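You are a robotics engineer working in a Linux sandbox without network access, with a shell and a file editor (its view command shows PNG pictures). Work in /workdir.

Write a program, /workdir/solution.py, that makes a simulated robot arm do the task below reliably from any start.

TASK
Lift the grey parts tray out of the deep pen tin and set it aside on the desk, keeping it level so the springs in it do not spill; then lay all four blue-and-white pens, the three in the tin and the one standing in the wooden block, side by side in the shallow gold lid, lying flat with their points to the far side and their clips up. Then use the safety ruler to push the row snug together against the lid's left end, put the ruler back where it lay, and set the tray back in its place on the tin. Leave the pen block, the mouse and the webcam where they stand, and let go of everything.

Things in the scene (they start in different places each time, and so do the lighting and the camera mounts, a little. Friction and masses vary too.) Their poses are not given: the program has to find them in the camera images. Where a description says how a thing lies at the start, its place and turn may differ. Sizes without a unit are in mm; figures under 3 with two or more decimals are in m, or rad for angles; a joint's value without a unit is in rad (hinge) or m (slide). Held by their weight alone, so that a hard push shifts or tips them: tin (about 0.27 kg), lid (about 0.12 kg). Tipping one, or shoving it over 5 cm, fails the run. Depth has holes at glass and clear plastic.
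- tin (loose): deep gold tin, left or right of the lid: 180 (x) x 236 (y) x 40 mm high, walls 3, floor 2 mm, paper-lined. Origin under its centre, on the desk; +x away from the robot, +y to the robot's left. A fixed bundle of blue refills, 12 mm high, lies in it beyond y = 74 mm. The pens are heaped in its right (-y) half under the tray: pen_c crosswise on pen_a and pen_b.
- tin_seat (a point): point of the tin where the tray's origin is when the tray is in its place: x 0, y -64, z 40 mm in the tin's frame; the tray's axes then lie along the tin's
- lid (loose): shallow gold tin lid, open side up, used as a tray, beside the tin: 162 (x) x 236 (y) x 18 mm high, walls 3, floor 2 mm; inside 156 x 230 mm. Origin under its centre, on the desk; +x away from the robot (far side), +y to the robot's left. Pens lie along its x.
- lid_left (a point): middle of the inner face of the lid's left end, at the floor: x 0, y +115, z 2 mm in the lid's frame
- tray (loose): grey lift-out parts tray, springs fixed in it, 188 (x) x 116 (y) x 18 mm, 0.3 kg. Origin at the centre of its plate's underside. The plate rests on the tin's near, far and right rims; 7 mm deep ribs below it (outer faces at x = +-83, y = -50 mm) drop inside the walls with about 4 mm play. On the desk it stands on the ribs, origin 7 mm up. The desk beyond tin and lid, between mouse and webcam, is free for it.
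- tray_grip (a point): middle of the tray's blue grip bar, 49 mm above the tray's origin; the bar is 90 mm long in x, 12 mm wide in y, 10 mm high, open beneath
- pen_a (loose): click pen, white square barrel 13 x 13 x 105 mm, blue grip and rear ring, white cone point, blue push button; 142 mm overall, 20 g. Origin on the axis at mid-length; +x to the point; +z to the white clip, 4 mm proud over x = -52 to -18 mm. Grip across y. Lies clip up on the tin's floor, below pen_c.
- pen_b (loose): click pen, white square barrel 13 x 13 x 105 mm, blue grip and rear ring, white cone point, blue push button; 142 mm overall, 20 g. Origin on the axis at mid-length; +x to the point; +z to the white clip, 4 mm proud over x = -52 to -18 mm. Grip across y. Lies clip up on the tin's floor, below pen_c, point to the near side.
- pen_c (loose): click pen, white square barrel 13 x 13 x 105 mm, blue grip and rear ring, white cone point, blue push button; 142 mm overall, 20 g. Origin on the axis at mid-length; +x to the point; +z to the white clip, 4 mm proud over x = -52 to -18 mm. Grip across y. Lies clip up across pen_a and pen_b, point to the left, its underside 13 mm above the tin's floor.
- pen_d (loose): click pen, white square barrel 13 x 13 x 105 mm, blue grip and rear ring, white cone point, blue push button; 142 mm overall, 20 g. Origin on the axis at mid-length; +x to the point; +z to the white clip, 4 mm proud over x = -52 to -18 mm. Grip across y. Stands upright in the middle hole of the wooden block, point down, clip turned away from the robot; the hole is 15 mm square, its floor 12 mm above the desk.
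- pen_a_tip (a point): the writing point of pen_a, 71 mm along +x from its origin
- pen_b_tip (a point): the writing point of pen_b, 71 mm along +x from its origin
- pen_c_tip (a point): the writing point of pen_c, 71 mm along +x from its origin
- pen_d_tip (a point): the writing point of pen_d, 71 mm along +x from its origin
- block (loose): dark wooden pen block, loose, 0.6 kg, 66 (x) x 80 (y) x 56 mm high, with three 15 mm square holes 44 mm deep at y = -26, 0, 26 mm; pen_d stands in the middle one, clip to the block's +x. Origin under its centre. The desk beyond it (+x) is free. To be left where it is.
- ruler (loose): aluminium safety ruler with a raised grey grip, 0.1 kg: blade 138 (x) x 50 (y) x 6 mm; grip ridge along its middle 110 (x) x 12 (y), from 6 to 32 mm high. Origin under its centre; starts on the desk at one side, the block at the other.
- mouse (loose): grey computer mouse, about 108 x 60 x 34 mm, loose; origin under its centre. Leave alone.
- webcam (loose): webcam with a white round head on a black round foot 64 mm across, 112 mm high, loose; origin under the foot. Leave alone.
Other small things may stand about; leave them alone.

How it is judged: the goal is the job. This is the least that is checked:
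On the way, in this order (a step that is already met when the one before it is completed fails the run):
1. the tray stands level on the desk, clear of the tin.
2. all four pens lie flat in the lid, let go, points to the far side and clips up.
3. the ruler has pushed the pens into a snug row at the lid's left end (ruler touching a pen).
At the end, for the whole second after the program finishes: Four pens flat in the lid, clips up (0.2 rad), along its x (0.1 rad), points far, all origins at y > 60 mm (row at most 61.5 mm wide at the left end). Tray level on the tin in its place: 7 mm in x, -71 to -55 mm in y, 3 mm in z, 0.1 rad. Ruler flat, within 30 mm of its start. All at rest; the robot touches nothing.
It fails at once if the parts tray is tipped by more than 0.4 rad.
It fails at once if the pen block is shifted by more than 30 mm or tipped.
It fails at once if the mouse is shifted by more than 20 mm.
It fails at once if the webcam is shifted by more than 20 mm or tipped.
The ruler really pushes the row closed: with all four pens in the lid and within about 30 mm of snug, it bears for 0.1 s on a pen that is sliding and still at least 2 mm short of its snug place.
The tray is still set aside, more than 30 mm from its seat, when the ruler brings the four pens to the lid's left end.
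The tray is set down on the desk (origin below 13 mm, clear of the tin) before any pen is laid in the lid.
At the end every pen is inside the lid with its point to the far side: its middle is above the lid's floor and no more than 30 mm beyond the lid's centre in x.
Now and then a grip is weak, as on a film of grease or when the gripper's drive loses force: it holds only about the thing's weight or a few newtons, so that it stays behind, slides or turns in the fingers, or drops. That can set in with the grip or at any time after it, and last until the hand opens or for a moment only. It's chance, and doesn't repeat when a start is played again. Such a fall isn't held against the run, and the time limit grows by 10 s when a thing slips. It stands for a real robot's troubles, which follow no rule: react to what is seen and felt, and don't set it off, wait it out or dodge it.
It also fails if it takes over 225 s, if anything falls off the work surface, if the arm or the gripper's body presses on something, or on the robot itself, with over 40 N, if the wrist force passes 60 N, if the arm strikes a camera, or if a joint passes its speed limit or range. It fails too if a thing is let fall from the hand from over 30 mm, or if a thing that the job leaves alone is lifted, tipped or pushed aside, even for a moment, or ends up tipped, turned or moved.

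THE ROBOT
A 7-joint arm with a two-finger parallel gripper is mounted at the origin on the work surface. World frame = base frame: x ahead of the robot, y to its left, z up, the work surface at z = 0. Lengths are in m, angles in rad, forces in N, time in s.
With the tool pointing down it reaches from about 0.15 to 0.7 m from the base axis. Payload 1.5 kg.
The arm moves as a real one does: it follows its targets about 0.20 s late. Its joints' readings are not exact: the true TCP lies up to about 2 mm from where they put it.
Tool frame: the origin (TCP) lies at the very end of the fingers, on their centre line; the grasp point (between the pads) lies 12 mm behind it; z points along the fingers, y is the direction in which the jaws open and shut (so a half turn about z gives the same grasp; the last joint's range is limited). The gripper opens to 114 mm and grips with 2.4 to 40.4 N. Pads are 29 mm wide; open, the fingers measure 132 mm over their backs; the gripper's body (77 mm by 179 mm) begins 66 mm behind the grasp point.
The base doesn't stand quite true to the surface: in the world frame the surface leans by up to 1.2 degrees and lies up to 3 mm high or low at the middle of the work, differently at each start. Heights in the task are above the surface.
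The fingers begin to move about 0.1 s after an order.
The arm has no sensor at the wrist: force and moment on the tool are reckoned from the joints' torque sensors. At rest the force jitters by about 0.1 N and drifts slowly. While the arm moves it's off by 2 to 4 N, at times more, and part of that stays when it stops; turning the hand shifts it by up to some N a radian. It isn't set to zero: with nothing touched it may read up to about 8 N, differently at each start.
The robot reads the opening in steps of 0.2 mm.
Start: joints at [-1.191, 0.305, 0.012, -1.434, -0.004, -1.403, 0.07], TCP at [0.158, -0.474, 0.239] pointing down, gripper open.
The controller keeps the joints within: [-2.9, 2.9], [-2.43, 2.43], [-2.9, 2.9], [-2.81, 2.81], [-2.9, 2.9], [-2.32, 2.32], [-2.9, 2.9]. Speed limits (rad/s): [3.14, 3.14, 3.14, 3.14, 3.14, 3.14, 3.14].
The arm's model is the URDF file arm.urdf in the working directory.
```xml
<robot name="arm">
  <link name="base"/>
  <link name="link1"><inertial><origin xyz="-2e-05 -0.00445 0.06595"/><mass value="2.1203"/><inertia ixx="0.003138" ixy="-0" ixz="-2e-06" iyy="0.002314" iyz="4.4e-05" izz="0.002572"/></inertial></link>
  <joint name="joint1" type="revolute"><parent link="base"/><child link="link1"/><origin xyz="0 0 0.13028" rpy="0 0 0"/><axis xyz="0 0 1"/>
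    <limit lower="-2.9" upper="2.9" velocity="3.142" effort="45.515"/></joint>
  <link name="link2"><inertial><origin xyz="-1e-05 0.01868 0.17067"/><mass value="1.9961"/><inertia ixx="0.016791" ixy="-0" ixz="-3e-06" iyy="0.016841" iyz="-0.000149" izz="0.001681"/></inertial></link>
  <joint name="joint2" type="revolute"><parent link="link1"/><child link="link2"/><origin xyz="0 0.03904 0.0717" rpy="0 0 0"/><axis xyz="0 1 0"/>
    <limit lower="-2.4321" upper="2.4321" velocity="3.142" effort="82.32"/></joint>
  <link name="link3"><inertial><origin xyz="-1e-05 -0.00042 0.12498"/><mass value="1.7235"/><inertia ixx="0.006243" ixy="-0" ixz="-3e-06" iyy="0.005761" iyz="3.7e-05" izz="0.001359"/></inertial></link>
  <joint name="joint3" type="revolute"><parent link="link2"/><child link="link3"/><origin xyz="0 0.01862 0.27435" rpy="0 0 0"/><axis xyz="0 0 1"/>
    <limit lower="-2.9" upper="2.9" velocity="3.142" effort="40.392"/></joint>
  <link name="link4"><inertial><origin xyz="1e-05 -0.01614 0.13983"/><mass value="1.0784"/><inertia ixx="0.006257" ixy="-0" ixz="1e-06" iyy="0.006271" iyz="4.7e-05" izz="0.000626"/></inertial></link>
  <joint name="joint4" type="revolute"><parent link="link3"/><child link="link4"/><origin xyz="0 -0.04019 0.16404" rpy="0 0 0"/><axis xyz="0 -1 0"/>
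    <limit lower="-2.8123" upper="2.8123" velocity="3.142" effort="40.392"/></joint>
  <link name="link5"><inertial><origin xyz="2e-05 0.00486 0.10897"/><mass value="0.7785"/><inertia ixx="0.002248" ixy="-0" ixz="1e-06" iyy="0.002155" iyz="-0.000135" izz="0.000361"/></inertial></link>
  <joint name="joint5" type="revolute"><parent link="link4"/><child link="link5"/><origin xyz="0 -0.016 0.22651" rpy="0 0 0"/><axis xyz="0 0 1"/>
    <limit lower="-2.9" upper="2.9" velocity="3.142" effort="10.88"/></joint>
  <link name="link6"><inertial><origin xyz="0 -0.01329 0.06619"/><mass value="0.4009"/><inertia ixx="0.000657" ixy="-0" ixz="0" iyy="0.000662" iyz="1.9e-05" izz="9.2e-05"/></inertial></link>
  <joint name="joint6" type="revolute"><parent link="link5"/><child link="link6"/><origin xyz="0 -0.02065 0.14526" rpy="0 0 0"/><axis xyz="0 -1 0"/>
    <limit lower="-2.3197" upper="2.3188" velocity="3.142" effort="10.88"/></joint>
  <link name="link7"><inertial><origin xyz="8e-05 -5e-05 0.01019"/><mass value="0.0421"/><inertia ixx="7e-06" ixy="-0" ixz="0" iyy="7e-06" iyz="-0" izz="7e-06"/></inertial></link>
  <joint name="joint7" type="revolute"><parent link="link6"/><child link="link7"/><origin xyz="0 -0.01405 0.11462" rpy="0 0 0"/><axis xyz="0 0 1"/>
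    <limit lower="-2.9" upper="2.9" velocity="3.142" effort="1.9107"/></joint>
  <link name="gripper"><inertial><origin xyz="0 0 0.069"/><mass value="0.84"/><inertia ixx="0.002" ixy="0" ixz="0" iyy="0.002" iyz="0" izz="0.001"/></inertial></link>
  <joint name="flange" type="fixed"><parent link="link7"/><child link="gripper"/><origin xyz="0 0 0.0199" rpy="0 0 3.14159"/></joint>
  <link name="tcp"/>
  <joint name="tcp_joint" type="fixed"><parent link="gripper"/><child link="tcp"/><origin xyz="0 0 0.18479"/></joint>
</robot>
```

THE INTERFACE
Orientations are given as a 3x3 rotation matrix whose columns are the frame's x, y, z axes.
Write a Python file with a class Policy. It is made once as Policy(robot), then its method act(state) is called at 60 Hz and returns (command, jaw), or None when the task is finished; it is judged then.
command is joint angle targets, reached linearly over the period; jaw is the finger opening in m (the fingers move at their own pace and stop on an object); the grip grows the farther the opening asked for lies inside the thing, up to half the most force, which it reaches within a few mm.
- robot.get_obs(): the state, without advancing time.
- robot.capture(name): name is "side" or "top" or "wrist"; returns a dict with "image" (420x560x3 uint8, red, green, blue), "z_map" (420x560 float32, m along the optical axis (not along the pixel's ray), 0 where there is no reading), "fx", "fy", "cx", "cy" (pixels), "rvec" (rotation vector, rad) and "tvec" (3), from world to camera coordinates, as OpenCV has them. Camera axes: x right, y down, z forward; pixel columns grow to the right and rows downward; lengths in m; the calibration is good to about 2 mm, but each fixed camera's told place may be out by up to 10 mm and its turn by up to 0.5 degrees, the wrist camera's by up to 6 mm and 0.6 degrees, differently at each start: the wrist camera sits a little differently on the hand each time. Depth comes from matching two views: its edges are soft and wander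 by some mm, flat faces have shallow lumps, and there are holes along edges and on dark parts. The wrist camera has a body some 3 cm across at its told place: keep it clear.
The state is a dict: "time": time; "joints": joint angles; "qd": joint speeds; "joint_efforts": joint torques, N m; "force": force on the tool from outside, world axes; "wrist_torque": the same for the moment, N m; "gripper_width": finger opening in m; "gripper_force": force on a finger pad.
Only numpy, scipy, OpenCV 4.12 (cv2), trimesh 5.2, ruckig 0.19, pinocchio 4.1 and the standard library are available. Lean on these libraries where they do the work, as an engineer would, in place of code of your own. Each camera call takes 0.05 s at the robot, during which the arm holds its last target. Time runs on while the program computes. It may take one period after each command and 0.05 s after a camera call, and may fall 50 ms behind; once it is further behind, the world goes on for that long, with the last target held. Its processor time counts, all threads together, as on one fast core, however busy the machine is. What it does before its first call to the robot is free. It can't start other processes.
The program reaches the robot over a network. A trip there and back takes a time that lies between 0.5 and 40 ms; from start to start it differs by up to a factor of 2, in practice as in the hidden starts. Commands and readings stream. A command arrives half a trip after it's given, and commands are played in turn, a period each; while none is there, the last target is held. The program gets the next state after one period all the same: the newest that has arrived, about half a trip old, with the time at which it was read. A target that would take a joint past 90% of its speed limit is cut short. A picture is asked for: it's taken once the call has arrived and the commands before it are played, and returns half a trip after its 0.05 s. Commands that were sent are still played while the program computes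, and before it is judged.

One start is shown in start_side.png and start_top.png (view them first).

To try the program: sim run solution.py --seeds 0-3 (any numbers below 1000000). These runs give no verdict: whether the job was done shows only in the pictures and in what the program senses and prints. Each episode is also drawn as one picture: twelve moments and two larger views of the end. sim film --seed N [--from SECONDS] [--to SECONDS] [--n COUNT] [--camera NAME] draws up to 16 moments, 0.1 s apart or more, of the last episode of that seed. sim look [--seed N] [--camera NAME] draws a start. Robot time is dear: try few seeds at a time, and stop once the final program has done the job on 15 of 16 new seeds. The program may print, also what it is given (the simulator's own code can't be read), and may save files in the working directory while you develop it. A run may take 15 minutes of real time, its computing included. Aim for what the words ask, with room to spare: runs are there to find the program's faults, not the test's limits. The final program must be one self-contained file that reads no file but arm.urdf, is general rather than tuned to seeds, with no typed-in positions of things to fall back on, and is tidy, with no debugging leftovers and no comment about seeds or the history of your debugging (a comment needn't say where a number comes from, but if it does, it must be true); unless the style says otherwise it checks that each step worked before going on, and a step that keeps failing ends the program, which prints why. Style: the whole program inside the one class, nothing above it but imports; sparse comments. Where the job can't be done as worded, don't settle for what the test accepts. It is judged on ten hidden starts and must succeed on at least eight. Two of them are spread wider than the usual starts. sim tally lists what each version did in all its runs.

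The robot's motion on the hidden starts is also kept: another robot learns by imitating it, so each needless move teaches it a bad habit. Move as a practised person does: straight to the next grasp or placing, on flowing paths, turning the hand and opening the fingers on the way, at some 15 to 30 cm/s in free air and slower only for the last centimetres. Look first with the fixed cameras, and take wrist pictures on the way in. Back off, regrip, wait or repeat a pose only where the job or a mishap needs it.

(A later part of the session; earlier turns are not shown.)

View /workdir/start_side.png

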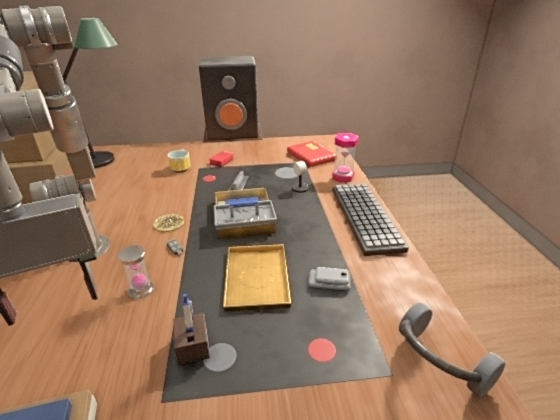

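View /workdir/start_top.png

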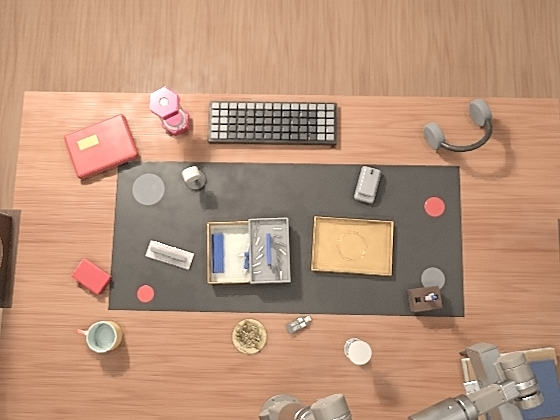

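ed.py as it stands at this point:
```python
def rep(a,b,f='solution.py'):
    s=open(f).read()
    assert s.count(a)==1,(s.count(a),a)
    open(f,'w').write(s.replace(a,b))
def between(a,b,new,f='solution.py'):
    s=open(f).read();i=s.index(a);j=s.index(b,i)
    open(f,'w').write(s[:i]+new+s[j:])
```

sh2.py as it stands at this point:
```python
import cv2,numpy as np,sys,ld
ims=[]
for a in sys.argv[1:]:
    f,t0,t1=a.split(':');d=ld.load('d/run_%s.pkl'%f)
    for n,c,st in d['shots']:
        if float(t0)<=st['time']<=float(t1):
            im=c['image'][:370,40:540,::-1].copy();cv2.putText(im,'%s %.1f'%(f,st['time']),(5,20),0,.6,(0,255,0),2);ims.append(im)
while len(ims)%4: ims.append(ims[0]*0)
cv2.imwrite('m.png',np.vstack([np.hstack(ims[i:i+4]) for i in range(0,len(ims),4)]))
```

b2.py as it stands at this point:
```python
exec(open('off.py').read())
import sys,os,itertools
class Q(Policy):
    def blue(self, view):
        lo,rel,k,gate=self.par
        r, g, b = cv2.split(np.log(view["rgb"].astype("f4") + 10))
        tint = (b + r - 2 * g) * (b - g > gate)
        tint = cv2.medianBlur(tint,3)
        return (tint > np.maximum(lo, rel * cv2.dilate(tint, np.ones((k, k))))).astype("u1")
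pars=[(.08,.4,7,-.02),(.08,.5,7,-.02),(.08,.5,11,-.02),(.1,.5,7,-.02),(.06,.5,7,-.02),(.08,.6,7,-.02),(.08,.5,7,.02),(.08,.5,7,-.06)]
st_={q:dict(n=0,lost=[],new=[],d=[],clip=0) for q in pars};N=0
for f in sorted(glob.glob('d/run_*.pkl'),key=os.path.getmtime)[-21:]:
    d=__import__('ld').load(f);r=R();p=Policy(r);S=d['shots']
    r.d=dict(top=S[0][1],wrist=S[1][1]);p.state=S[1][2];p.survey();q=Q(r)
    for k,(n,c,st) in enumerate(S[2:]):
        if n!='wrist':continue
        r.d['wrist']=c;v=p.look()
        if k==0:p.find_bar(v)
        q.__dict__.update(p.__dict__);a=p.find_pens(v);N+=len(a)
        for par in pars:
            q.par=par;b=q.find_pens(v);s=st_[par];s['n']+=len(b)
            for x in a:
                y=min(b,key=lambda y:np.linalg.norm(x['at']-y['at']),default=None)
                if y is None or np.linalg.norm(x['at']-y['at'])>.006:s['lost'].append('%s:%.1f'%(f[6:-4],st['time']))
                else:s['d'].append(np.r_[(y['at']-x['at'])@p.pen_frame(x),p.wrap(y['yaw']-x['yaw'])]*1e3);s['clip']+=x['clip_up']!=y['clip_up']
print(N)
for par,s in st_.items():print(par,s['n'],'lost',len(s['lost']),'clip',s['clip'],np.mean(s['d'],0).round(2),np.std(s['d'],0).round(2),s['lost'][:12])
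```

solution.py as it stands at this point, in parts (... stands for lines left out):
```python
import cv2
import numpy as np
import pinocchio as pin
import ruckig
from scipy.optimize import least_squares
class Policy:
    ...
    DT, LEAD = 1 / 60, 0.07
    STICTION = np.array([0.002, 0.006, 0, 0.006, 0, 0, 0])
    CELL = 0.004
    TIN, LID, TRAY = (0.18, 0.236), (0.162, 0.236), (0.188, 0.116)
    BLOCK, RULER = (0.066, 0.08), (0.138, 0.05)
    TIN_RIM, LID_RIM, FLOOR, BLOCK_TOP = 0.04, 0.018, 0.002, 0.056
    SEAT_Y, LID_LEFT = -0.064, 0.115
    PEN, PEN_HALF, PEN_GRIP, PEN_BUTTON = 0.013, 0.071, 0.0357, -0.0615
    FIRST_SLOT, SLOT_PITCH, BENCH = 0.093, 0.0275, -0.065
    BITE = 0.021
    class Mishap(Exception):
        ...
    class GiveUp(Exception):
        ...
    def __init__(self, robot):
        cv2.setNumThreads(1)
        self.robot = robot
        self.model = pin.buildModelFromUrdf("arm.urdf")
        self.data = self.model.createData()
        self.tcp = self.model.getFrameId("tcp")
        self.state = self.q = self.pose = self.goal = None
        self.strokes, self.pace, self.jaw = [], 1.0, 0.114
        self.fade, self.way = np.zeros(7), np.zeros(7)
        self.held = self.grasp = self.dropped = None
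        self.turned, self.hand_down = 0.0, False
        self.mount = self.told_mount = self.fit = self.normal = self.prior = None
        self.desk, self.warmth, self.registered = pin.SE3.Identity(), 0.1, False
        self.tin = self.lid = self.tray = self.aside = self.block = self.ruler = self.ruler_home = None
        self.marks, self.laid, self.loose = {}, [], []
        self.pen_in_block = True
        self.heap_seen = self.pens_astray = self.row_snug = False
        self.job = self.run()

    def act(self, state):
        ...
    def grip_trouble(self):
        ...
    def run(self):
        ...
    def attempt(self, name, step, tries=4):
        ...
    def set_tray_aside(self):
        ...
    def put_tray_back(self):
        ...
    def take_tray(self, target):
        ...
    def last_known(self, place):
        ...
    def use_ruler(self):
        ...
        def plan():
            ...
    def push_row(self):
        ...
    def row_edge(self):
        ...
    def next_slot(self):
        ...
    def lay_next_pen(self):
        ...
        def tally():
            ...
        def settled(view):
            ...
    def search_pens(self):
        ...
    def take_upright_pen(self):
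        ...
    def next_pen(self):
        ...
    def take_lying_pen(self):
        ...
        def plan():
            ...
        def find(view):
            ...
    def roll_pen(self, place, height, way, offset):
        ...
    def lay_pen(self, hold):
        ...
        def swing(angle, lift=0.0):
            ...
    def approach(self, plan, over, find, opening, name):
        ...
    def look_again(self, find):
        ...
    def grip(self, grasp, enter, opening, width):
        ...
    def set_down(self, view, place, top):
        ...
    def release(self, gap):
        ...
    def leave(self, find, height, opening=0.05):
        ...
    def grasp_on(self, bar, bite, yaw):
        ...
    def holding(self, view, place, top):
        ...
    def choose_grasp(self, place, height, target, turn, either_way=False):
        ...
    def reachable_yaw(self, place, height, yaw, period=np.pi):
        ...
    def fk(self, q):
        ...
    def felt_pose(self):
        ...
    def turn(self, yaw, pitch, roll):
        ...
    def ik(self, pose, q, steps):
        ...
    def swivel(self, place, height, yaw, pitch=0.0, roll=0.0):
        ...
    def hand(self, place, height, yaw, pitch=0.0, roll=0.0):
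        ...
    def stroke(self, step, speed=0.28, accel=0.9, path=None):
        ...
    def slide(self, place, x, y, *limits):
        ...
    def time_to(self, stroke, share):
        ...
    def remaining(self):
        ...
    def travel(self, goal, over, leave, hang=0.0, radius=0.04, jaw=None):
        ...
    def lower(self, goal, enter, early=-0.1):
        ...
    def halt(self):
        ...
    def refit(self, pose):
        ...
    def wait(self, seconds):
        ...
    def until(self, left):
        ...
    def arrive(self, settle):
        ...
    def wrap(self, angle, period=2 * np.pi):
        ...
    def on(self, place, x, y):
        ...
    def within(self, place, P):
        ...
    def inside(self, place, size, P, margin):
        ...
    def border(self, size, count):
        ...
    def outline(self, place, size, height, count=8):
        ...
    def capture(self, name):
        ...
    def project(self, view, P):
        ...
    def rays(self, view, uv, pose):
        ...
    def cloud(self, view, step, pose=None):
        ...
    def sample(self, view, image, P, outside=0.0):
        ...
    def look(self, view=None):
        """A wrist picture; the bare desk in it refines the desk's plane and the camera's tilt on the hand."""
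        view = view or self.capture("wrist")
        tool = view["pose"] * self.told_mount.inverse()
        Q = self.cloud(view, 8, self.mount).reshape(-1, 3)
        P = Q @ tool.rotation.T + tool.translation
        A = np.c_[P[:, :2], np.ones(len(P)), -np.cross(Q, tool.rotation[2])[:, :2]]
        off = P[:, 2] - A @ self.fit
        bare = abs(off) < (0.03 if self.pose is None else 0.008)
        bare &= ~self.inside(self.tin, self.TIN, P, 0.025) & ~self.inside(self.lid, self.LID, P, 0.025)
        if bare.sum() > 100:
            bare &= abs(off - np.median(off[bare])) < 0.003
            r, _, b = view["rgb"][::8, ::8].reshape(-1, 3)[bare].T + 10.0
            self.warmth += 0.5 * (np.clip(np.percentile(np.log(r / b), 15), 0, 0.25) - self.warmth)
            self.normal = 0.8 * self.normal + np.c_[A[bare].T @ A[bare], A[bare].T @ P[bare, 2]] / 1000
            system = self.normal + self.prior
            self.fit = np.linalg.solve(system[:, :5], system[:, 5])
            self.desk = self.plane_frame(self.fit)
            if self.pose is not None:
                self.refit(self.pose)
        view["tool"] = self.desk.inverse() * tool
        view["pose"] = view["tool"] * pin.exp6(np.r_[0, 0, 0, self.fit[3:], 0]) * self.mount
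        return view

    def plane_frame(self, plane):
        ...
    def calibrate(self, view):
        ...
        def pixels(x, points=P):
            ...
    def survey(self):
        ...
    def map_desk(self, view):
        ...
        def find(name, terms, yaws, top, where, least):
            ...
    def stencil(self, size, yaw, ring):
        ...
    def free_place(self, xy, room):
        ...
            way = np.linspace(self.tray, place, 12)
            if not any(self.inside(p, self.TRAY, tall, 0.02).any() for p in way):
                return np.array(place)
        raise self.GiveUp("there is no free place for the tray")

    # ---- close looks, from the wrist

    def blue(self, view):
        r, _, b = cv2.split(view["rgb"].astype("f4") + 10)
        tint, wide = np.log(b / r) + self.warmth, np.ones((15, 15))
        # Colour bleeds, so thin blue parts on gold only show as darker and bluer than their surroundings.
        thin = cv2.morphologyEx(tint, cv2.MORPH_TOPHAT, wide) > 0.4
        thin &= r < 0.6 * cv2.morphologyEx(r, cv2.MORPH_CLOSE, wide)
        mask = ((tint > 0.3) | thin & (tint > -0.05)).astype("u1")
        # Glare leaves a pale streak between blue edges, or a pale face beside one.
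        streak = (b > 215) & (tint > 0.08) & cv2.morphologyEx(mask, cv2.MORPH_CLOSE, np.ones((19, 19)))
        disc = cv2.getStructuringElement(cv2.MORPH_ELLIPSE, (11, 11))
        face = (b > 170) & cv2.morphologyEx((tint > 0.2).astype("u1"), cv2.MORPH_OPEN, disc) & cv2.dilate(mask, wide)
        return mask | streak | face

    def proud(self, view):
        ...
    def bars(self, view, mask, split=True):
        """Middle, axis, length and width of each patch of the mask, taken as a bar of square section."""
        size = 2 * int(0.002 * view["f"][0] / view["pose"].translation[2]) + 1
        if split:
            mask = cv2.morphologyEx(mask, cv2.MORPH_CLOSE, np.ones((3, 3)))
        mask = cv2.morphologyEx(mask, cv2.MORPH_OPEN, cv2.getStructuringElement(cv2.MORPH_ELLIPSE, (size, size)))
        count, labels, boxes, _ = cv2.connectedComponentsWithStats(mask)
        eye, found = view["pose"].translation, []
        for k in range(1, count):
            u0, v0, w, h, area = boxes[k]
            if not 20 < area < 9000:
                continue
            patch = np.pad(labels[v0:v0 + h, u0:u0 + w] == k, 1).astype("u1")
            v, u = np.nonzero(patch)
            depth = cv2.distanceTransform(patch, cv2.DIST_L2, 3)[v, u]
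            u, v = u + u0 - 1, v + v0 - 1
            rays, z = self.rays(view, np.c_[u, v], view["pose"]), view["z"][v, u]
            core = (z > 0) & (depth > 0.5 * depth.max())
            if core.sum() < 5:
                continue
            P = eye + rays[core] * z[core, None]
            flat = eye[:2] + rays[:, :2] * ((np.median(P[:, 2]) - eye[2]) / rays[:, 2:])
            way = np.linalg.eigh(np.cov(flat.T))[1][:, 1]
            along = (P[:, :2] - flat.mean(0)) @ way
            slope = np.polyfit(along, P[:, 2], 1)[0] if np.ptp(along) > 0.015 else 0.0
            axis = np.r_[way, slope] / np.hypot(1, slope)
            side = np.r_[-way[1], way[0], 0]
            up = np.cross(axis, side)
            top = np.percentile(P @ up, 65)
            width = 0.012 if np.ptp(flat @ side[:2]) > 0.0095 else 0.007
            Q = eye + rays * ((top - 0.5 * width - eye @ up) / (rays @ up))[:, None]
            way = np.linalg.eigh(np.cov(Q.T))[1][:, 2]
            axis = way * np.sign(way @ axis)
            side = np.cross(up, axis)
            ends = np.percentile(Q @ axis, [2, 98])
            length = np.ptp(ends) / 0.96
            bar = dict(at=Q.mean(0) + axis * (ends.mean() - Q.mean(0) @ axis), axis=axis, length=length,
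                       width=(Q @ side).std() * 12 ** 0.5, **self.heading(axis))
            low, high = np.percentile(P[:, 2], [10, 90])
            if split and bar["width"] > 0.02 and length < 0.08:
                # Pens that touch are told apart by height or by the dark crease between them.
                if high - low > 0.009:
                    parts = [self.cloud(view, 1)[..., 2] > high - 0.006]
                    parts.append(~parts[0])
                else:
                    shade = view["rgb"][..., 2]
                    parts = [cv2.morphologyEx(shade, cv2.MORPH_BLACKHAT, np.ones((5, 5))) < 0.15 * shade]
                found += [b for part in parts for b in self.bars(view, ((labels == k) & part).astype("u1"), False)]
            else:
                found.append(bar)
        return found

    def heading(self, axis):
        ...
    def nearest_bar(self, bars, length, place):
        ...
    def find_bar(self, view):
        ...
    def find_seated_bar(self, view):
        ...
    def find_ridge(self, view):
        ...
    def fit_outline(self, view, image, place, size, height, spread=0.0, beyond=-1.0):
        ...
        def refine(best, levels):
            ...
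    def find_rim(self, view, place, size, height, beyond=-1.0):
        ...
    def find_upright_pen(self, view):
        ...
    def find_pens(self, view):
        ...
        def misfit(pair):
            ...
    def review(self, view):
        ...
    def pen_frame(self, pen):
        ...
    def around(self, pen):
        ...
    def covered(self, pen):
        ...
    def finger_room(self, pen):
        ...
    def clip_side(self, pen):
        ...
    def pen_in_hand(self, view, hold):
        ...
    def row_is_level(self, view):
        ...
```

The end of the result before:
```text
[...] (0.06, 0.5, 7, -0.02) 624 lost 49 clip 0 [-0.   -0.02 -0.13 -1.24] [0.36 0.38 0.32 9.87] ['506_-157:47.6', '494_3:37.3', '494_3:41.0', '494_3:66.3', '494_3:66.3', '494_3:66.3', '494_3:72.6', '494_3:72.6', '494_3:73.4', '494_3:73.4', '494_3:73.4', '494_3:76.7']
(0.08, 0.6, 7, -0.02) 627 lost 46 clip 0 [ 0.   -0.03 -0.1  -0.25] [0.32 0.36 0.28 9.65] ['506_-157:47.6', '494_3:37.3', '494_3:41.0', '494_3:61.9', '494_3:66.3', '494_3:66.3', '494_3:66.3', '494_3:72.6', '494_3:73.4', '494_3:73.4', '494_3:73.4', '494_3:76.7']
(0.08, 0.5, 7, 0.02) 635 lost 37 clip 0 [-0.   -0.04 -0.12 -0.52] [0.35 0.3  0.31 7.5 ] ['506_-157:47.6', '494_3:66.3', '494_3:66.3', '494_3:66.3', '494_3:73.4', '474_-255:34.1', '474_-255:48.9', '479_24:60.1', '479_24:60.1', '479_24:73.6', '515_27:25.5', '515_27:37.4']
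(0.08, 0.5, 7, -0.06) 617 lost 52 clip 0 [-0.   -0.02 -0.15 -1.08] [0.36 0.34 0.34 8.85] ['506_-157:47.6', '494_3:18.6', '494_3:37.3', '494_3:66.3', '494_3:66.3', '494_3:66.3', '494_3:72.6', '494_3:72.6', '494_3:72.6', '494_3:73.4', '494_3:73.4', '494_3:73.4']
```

```bash
cd /workdir && sed -i 's/^pars=.*/pars=[(.08,.5,7,.02),(.08,.6,7,.02),(.08,.55,7,.04),(.08,.6,7,.06),(.08,.7,7,.02),(.08,.65,9,.03)]/; s/s\[.lost.\]\[:12\]/sorted(set(s["lost"]))/' b2.py && python3 b2.py
cat > b3.py <<'E'
src=open('b2.py').read();exec(src[:src.index('pars=')])
ims=[]
for a in sys.argv[2:]:
    f,t=a.split(':');d=__import__('ld').load('d/run_%s.pkl'%f);r=R();p=Policy(r);S=d['shots'];q=Q(r);q.par=eval(sys.argv[1])
    r.d=dict(top=S[0][1],wrist=S[1][1]);p.state=S[1][2];p.survey()
    for k,(n,c,st) in enumerate(S[2:]):
        r.d['wrist']=c;v=p.look()
        if abs(st['time']-float(t))<.1:
            im=v['rgb'][...,::-1].copy();i2=im.copy();i2[q.blue(v)>0]=(0,0,255);cv2.putText(im,a,(5,20),0,.7,(0,255,0),2);ims.append(np.hstack([im,i2])[:370])
            print(a,[(round(b['length']*1e3),round(b['width']*1e3)) for b in p.bars(v,q.blue(v))]);break
cv2.imwrite('m.png',np.vstack([np.hstack(ims[i:i+2]) for i in range(0,len(ims),2)]))
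E
```

```text
634
(0.08, 0.5, 7, 0.02) 635 lost 37 clip 0 [-0.   -0.04 -0.12 -0.52] [0.35 0.3  0.31 7.5 ] ['443_-313:23.5', '443_-313:39.8', '443_-313:41.6', '443_-313:48.2', '448_-327:25.1', '474_-255:34.1', '474_-255:48.9', '479_24:60.1', '479_24:73.6', '494_3:66.3', '494_3:73.4', '506_-157:47.6', '515_27:25.5', '515_27:37.4', '545_197:48.7', '548_62:16.6', '548_62:45.5', '548_62:57.0', '548_62:58.6', '557_8:30.2', '557_8:44.7', '557_8:57.8', '559_-317:25.7', '564_-208:53.1', '598_123:37.8', '598_123:68.4', '603_-192:31.2', '603_-192:39.1', '603_-192:63.7', '622_-216:23.4', '622_-216:47.0']
(0.08, 0.6, 7, 0.02) 633 lost 39 clip 0 [-0.   -0.04 -0.09 -0.04] [0.32 0.35 0.29 9.12] ['443_-313:23.5', '443_-313:39.8', '443_-313:41.6', '443_-313:48.2', '448_-327:25.1', '474_-255:34.1', '474_-255:48.9', '479_24:20.6', '479_24:26.4', '479_24:60.1', '479_24:70.4', '479_24:73.6', '494_3:41.0', '494_3:61.9', '494_3:66.3', '494_3:73.4', '502_-166:23.3', '502_-166:27.3', '506_-157:47.6', '515_27:37.4', '545_197:48.7', '548_62:16.6', '548_62:45.5', '548_62:57.0', '557_8:30.2', '557_8:44.7', '557_8:57.8', '559_-317:25.7', '564_-208:53.1', '598_123:63.6', '603_-192:27.9', '603_-192:39.1', '603_-192:63.7', '622_-216:23.4']
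(0.08, 0.55, 7, 0.04) 642 lost 29 clip 0 [ 0.   -0.04 -0.1  -0.27] [0.32 0.3  0.31 7.57] ['443_-313:23.5', '443_-313:39.8', '443_-313:41.6', '443_-313:48.2', '448_-327:25.1', '474_-255:48.9', '479_24:20.6', '479_24:60.1', '479_24:73.6', '494_3:66.3', '494_3:73.4', '502_-166:23.3', '515_27:25.5', '515_27:37.4', '545_197:48.7', '548_62:16.6', '548_62:45.5', '548_62:57.0', '548_62:58.6', '557_8:30.2', '557_8:44.7', '564_-208:53.1', '598_123:68.4', '603_-192:31.2', '603_-192:63.7', '622_-216:23.4']
(0.08, 0.6, 7, 0.06) 643 lost 30 clip 0 [ 0.01 -0.03 -0.08 -0.21] [ 0.31  0.38  0.28 10.36] ['443_-313:23.5', '443_-313:39.8', '443_-313:41.6', '443_-313:48.2', '448_-327:25.1', '474_-255:48.9', '479_24:20.6', '479_24:60.1', '479_24:73.6', '494_3:41.0', '494_3:61.9', '494_3:63.6', '494_3:66.3', '494_3:73.4', '502_-166:23.3', '502_-166:27.3', '506_-157:47.6', '515_27:37.4', '545_197:48.7', '548_62:45.5', '557_8:30.2', '557_8:44.7', '564_-208:53.1', '598_123:63.6', '603_-192:27.9', '603_-192:63.7', '622_-216:23.4']
(0.08, 0.7, 7, 0.02) 634 lost 35 clip 0 [ 0.    0.01 -0.05  0.01] [0.34 0.3  0.27 6.11] ['443_-313:23.5', '443_-313:39.8', '443_-313:41.6', '443_-313:48.2', '448_-327:25.1', '474_-255:34.1', '474_-255:48.9', '479_24:20.6', '479_24:26.4', '479_24:33.5', '479_24:50.5', '479_24:73.6', '494_3:41.0', '494_3:63.6', '494_3:66.3', '502_-166:23.3', '502_-166:27.3', '502_-166:39.2', '506_-157:47.6', '515_27:37.4', '545_197:19.5', '545_197:48.7', '545_197:67.3', '545_197:68.9', '557_8:30.2', '557_8:44.7', '564_-208:53.1', '567_197:62.3', '598_123:63.6', '603_-192:39.1', '603_-192:63.7', '603_-192:78.3', '622_-216:23.4']
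(0.08, 0.65, 9, 0.03) 634 lost 39 clip 0 [ 0.   -0.01 -0.07  0.06] [0.38 0.34 0.28 7.17] ['443_-313:23.5', '443_-313:31.1', '443_-313:39.8', '443_-313:41.6', '443_-313:48.2', '448_-327:25.1', '474_-255:34.1', '474_-255:48.9', '479_24:20.6', '479_24:50.5', '479_24:60.1', '479_24:70.4', '479_24:73.6', '479_24:81.6', '494_3:41.0', '494_3:61.9', '494_3:66.3', '494_3:73.4', '502_-166:23.3', '502_-166:27.3', '502_-166:39.2', '506_-157:47.6', '515_27:25.5', '515_27:37.4', '545_197:48.7', '545_197:67.3', '545_197:68.9', '557_8:30.2', '564_-208:53.1', '598_123:63.6', '603_-192:63.7', '603_-192:73.5', '603_-192:78.3', '622_-216:23.4']
```

```bash
cd /workdir && python3 b3.py "(.08,.55,7,.04)" 443_-313:23.5 443_-313:41.6 448_-327:25.1 474_-255:48.9 515_27:25.5 545_197:48.7 548_62:16.6 557_8:30.2 564_-208:53.1 479_24:20.6
```

View /workdir/m.png

```text
443_-313:23.5 [(35, 14), (35, 13), (29, 3), (52, 8)]
443_-313:41.6 [(35, 14), (35, 15), (35, 13), (35, 14), (14, 3), (20, 8), (17, 7), (52, 7)]
448_-327:25.1 [(33, 13), (33, 13), (13, 6), (65, 5)]
474_-255:48.9 [(35, 13), (34, 14), (35, 13), (35, 13), (4, 3), (8, 3), (369, 4), (14, 5), (45, 7)]
515_27:25.5 [(35, 13), (35, 13), (7, 3), (22, 9), (188, 6), (13, 6), (76, 1)]
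545_197:48.7 [(35, 14), (35, 14), (34, 16), (35, 15), (70, 4), (177, 7), (13, 6)]
548_62:16.6 [(36, 13), (34, 18), (23, 10), (20, 7), (10, 4), (14146, 91)]
557_8:30.2 [(36, 15), (35, 14), (35, 14), (5, 3), (3, 3), (6, 3), (15, 7)]
564_-208:53.1 [(35, 14), (35, 13), (35, 13), (35, 13), (4, 3), (5, 3), (11860, 57), (13, 5), (679, 9)]
479_24:20.6 [(34, 13), (22, 8), (34, 19), (16, 7), (23, 9), (27, 16), (31, 16), (157, 4)]
```

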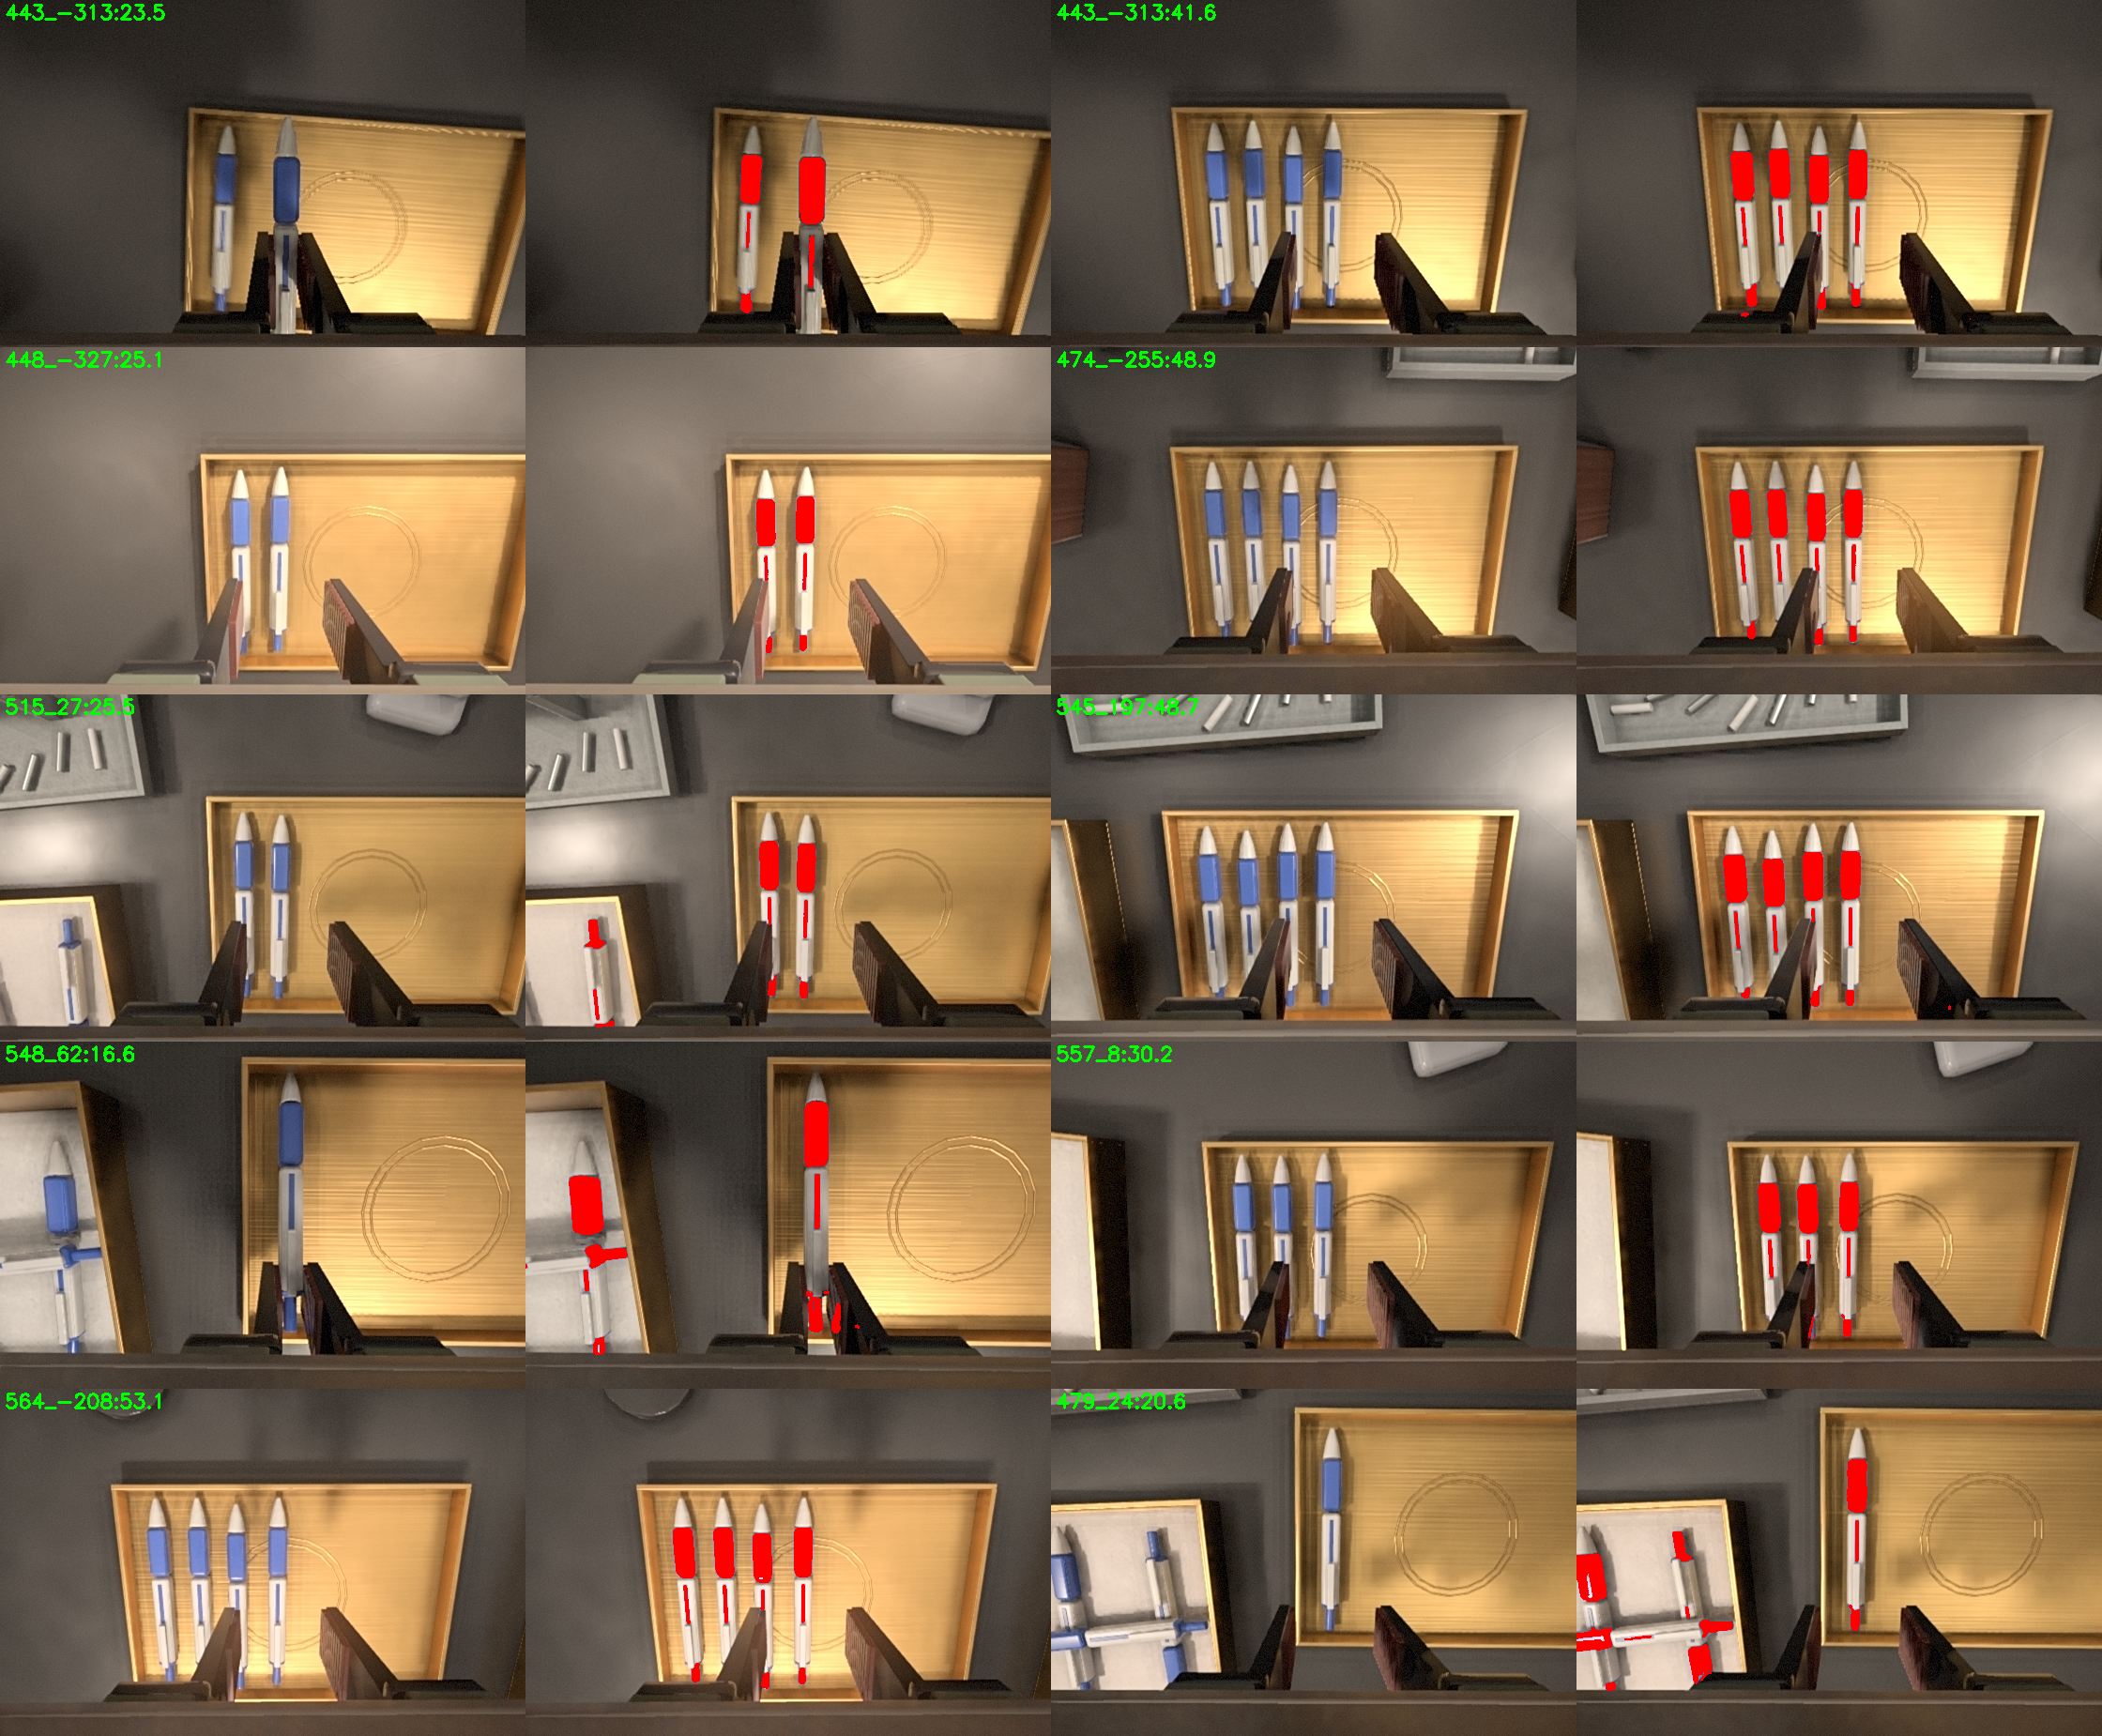

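```bash
cd /workdir && cp solution.py sol_v18.py && cat > e7.py <<'E'
from ed import *
between('    def blue(self, view):','    def proud','''    def blue(self, view):
        r, g, b = cv2.split(np.log(view["rgb"].astype("f4") + 10))
        # This tint is nil on white and grey in warm or cold light, and outlasts glare and haze on blue.
        tint = cv2.medianBlur((b + r - 2 * g) * (b - g > 0.04), 3)
        return (tint > np.maximum(0.08, 0.55 * cv2.dilate(tint, np.ones((7, 7))))).astype("u1")

''')
rep('''            r, _, b = view["rgb"][::8, ::8].reshape(-1, 3)[bare].T + 10.0
            self.warmth += 0.5 * (np.clip(np.percentile(np.log(r / b), 15), 0, 0.25) - self.warmth)
''','')
rep("self.desk, self.warmth, self.registered = pin.SE3.Identity(), 0.1, False","self.desk, self.registered = pin.SE3.Identity(), False")
rep('''            P = eye + rays[core] * z[core, None]
''','''            P = eye + rays[core] * z[core, None]
            if area < 12 * size ** 2:
                # A finger close by in the picture blurs its depth into small patches.
                P = P[P[:, 2] < np.percentile(P[:, 2], 15) + 0.008]
''')
E
python3 e7.py; cat > b2.py <<'E'
exec(open('sol_v18.py').read());Old=Policy
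exec(open('off.py').read())
import sys,os,itertools
src=open('solution.py').read();V={}
for name,reps in eval(sys.argv[1]).items():
    s=src
    for a,b in reps:assert a in s;s=s.replace(a,b)
    G={};exec(s,G);V[name]=G['Policy']
st_={q:dict(n=0,lost=[],new=[],d=[],clip=0,bar=[]) for q in V};N=0
for f in sorted(glob.glob('d/run_*.pkl'),key=os.path.getmtime)[-21:]:
    d=__import__('ld').load(f);r=R();p=Old(r);S=d['shots']
    r.d=dict(top=S[0][1],wrist=S[1][1]);p.state=S[1][2];p.survey();Q={k:c(r) for k,c in V.items()}
    for k,(n,c,st) in enumerate(S[2:]):
        if n!='wrist':continue
        r.d['wrist']=c;v=p.look()
        if k==0:p.find_bar(v)
        a=p.find_pens(v);N+=len(a)
        ba=p.nearest_bar([b for b in p.bars(v,p.blue(v)) if b['at'][2]>.04],.09,p.tray)[0]
        for par,q in Q.items():
            q.__dict__.update(p.__dict__);b=q.find_pens(v);s=st_[par];s['n']+=len(b)
            bb=q.nearest_bar([b for b in q.bars(v,q.blue(v)) if b['at'][2]>.04],.09,p.tray)[0]
            if ba and bb and np.linalg.norm((ba['at']-v['tool'].translation)[:2])<.05:s['bar'].append(np.r_[bb['at']-ba['at'],abs(bb['pitch'])-abs(ba['pitch'])]*1e3)
            elif (ba or bb) and np.linalg.norm(((ba or bb)['at']-v['tool'].translation)[:2])<.05:print(par,'bar',f,round(st['time'],1),bool(ba),bool(bb))
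            for x in a:
                y=min(b,key=lambda y:np.linalg.norm(x['at']-y['at']),default=None)
                if y is None or np.linalg.norm(x['at']-y['at'])>.006:s['lost'].append('%s:%.1f'%(f[6:-4],st['time']))
                else:s['d'].append(np.r_[(y['at']-x['at'])@p.pen_frame(x),p.wrap(y['yaw']-x['yaw'])]*1e3);s['clip']+=x['clip_up']!=y['clip_up']
print(N)
for par,s in st_.items():print(par,s['n'],'lost',len(s['lost']),'clip',s['clip'],np.mean(s['d'],0).round(2),np.std(s['d'],0).round(2),'bar',np.mean(s['bar'],0).round(2),np.std(s['bar'],0).round(2),sorted(set(s['lost'])))
E
python3 b2.py "dict(a=[],b=[('np.ptp(along) > 0.015','np.ptp(along) > 0.022')],c=[('area < 12 * size ** 2','True'),('15) + 0.008','15) + 0.02'),('np.ptp(along) > 0.015','np.ptp(along) > 0.022')],d=[('area < 12 * size ** 2','False'),('np.ptp(along) > 0.015','np.ptp(flat @ way) > 0.026')],e=[('np.ptp(along) > 0.015','np.ptp(flat @ way) > 0.026')])"
```

```text
a bar d/run_494_3.pkl 75.2 True False
b bar d/run_494_3.pkl 75.2 True False
c bar d/run_494_3.pkl 75.2 True False
d bar d/run_494_3.pkl 75.2 True False
e bar d/run_494_3.pkl 75.2 True False
a bar d/run_515_27.pkl 5.9 True False
b bar d/run_515_27.pkl 5.9 True False
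c bar d/run_515_27.pkl 5.9 True False
d bar d/run_515_27.pkl 5.9 True False
e bar d/run_515_27.pkl 5.9 True False
a bar d/run_515_27.pkl 59.2 True False
b bar d/run_515_27.pkl 59.2 True False
c bar d/run_515_27.pkl 59.2 True False
d bar d/run_515_27.pkl 59.2 True False
e bar d/run_515_27.pkl 59.2 True False
a bar d/run_545_197.pkl 6.4 True False
b bar d/run_545_197.pkl 6.4 True False
c bar d/run_545_197.pkl 6.4 True False
d bar d/run_545_197.pkl 6.4 True False
e bar d/run_545_197.pkl 6.4 True False
634
a 684 lost 14 clip 0 [-0.   -0.04 -0.11 -0.39] [0.32 0.29 0.33 7.53] bar [-0.   -0.03  0.01  0.1 ] [0.28 0.23 0.03 1.51] ['443_-313:48.2', '479_24:20.6', '479_24:60.1', '494_3:66.3', '494_3:73.4', '502_-166:23.3', '515_27:37.4', '548_62:57.0', '548_62:58.6', '557_8:30.2', '603_-192:31.2']
b 685 lost 14 clip 0 [ 0.   -0.04 -0.11 -0.3 ] [0.32 0.31 0.32 8.  ] bar [-0.   -0.03  0.01  0.1 ] [0.28 0.23 0.03 1.51] ['479_24:20.6', '479_24:60.1', '494_3:41.0', '494_3:66.3', '494_3:73.4', '502_-166:23.3', '515_27:37.4', '548_62:58.6', '557_8:30.2', '603_-192:31.2']
c 685 lost 15 clip 0 [-0.   -0.04 -0.09 -0.21] [0.32 0.31 0.29 7.96] bar [-0.   -0.03  0.01  0.03] [0.28 0.23 0.03 1.3 ] ['479_24:20.6', '479_24:60.1', '494_3:41.0', '494_3:66.3', '494_3:73.4', '502_-166:23.3', '515_27:37.4', '548_62:58.6', '557_8:30.2', '567_197:54.8', '603_-192:31.2']
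d 677 lost 14 clip 0 [-0.   -0.04 -0.08 -0.26] [0.32 0.29 0.31 7.43] bar [-0.   -0.03  0.01  0.1 ] [0.28 0.23 0.03 1.51] ['479_24:20.6', '479_24:60.1', '494_3:66.3', '494_3:73.4', '502_-166:23.3', '515_27:37.4', '548_62:57.0', '548_62:58.6', '557_8:30.2', '557_8:44.7', '603_-192:31.2']
e 685 lost 13 clip 0 [-0.   -0.04 -0.1  -0.39] [0.32 0.29 0.33 7.47] bar [-0.   -0.03  0.01  0.1 ] [0.28 0.23 0.03 1.51] ['479_24:20.6', '479_24:60.1', '494_3:66.3', '494_3:73.4', '502_-166:23.3', '515_27:37.4', '548_62:57.0', '548_62:58.6', '557_8:30.2', '603_-192:31.2']
```

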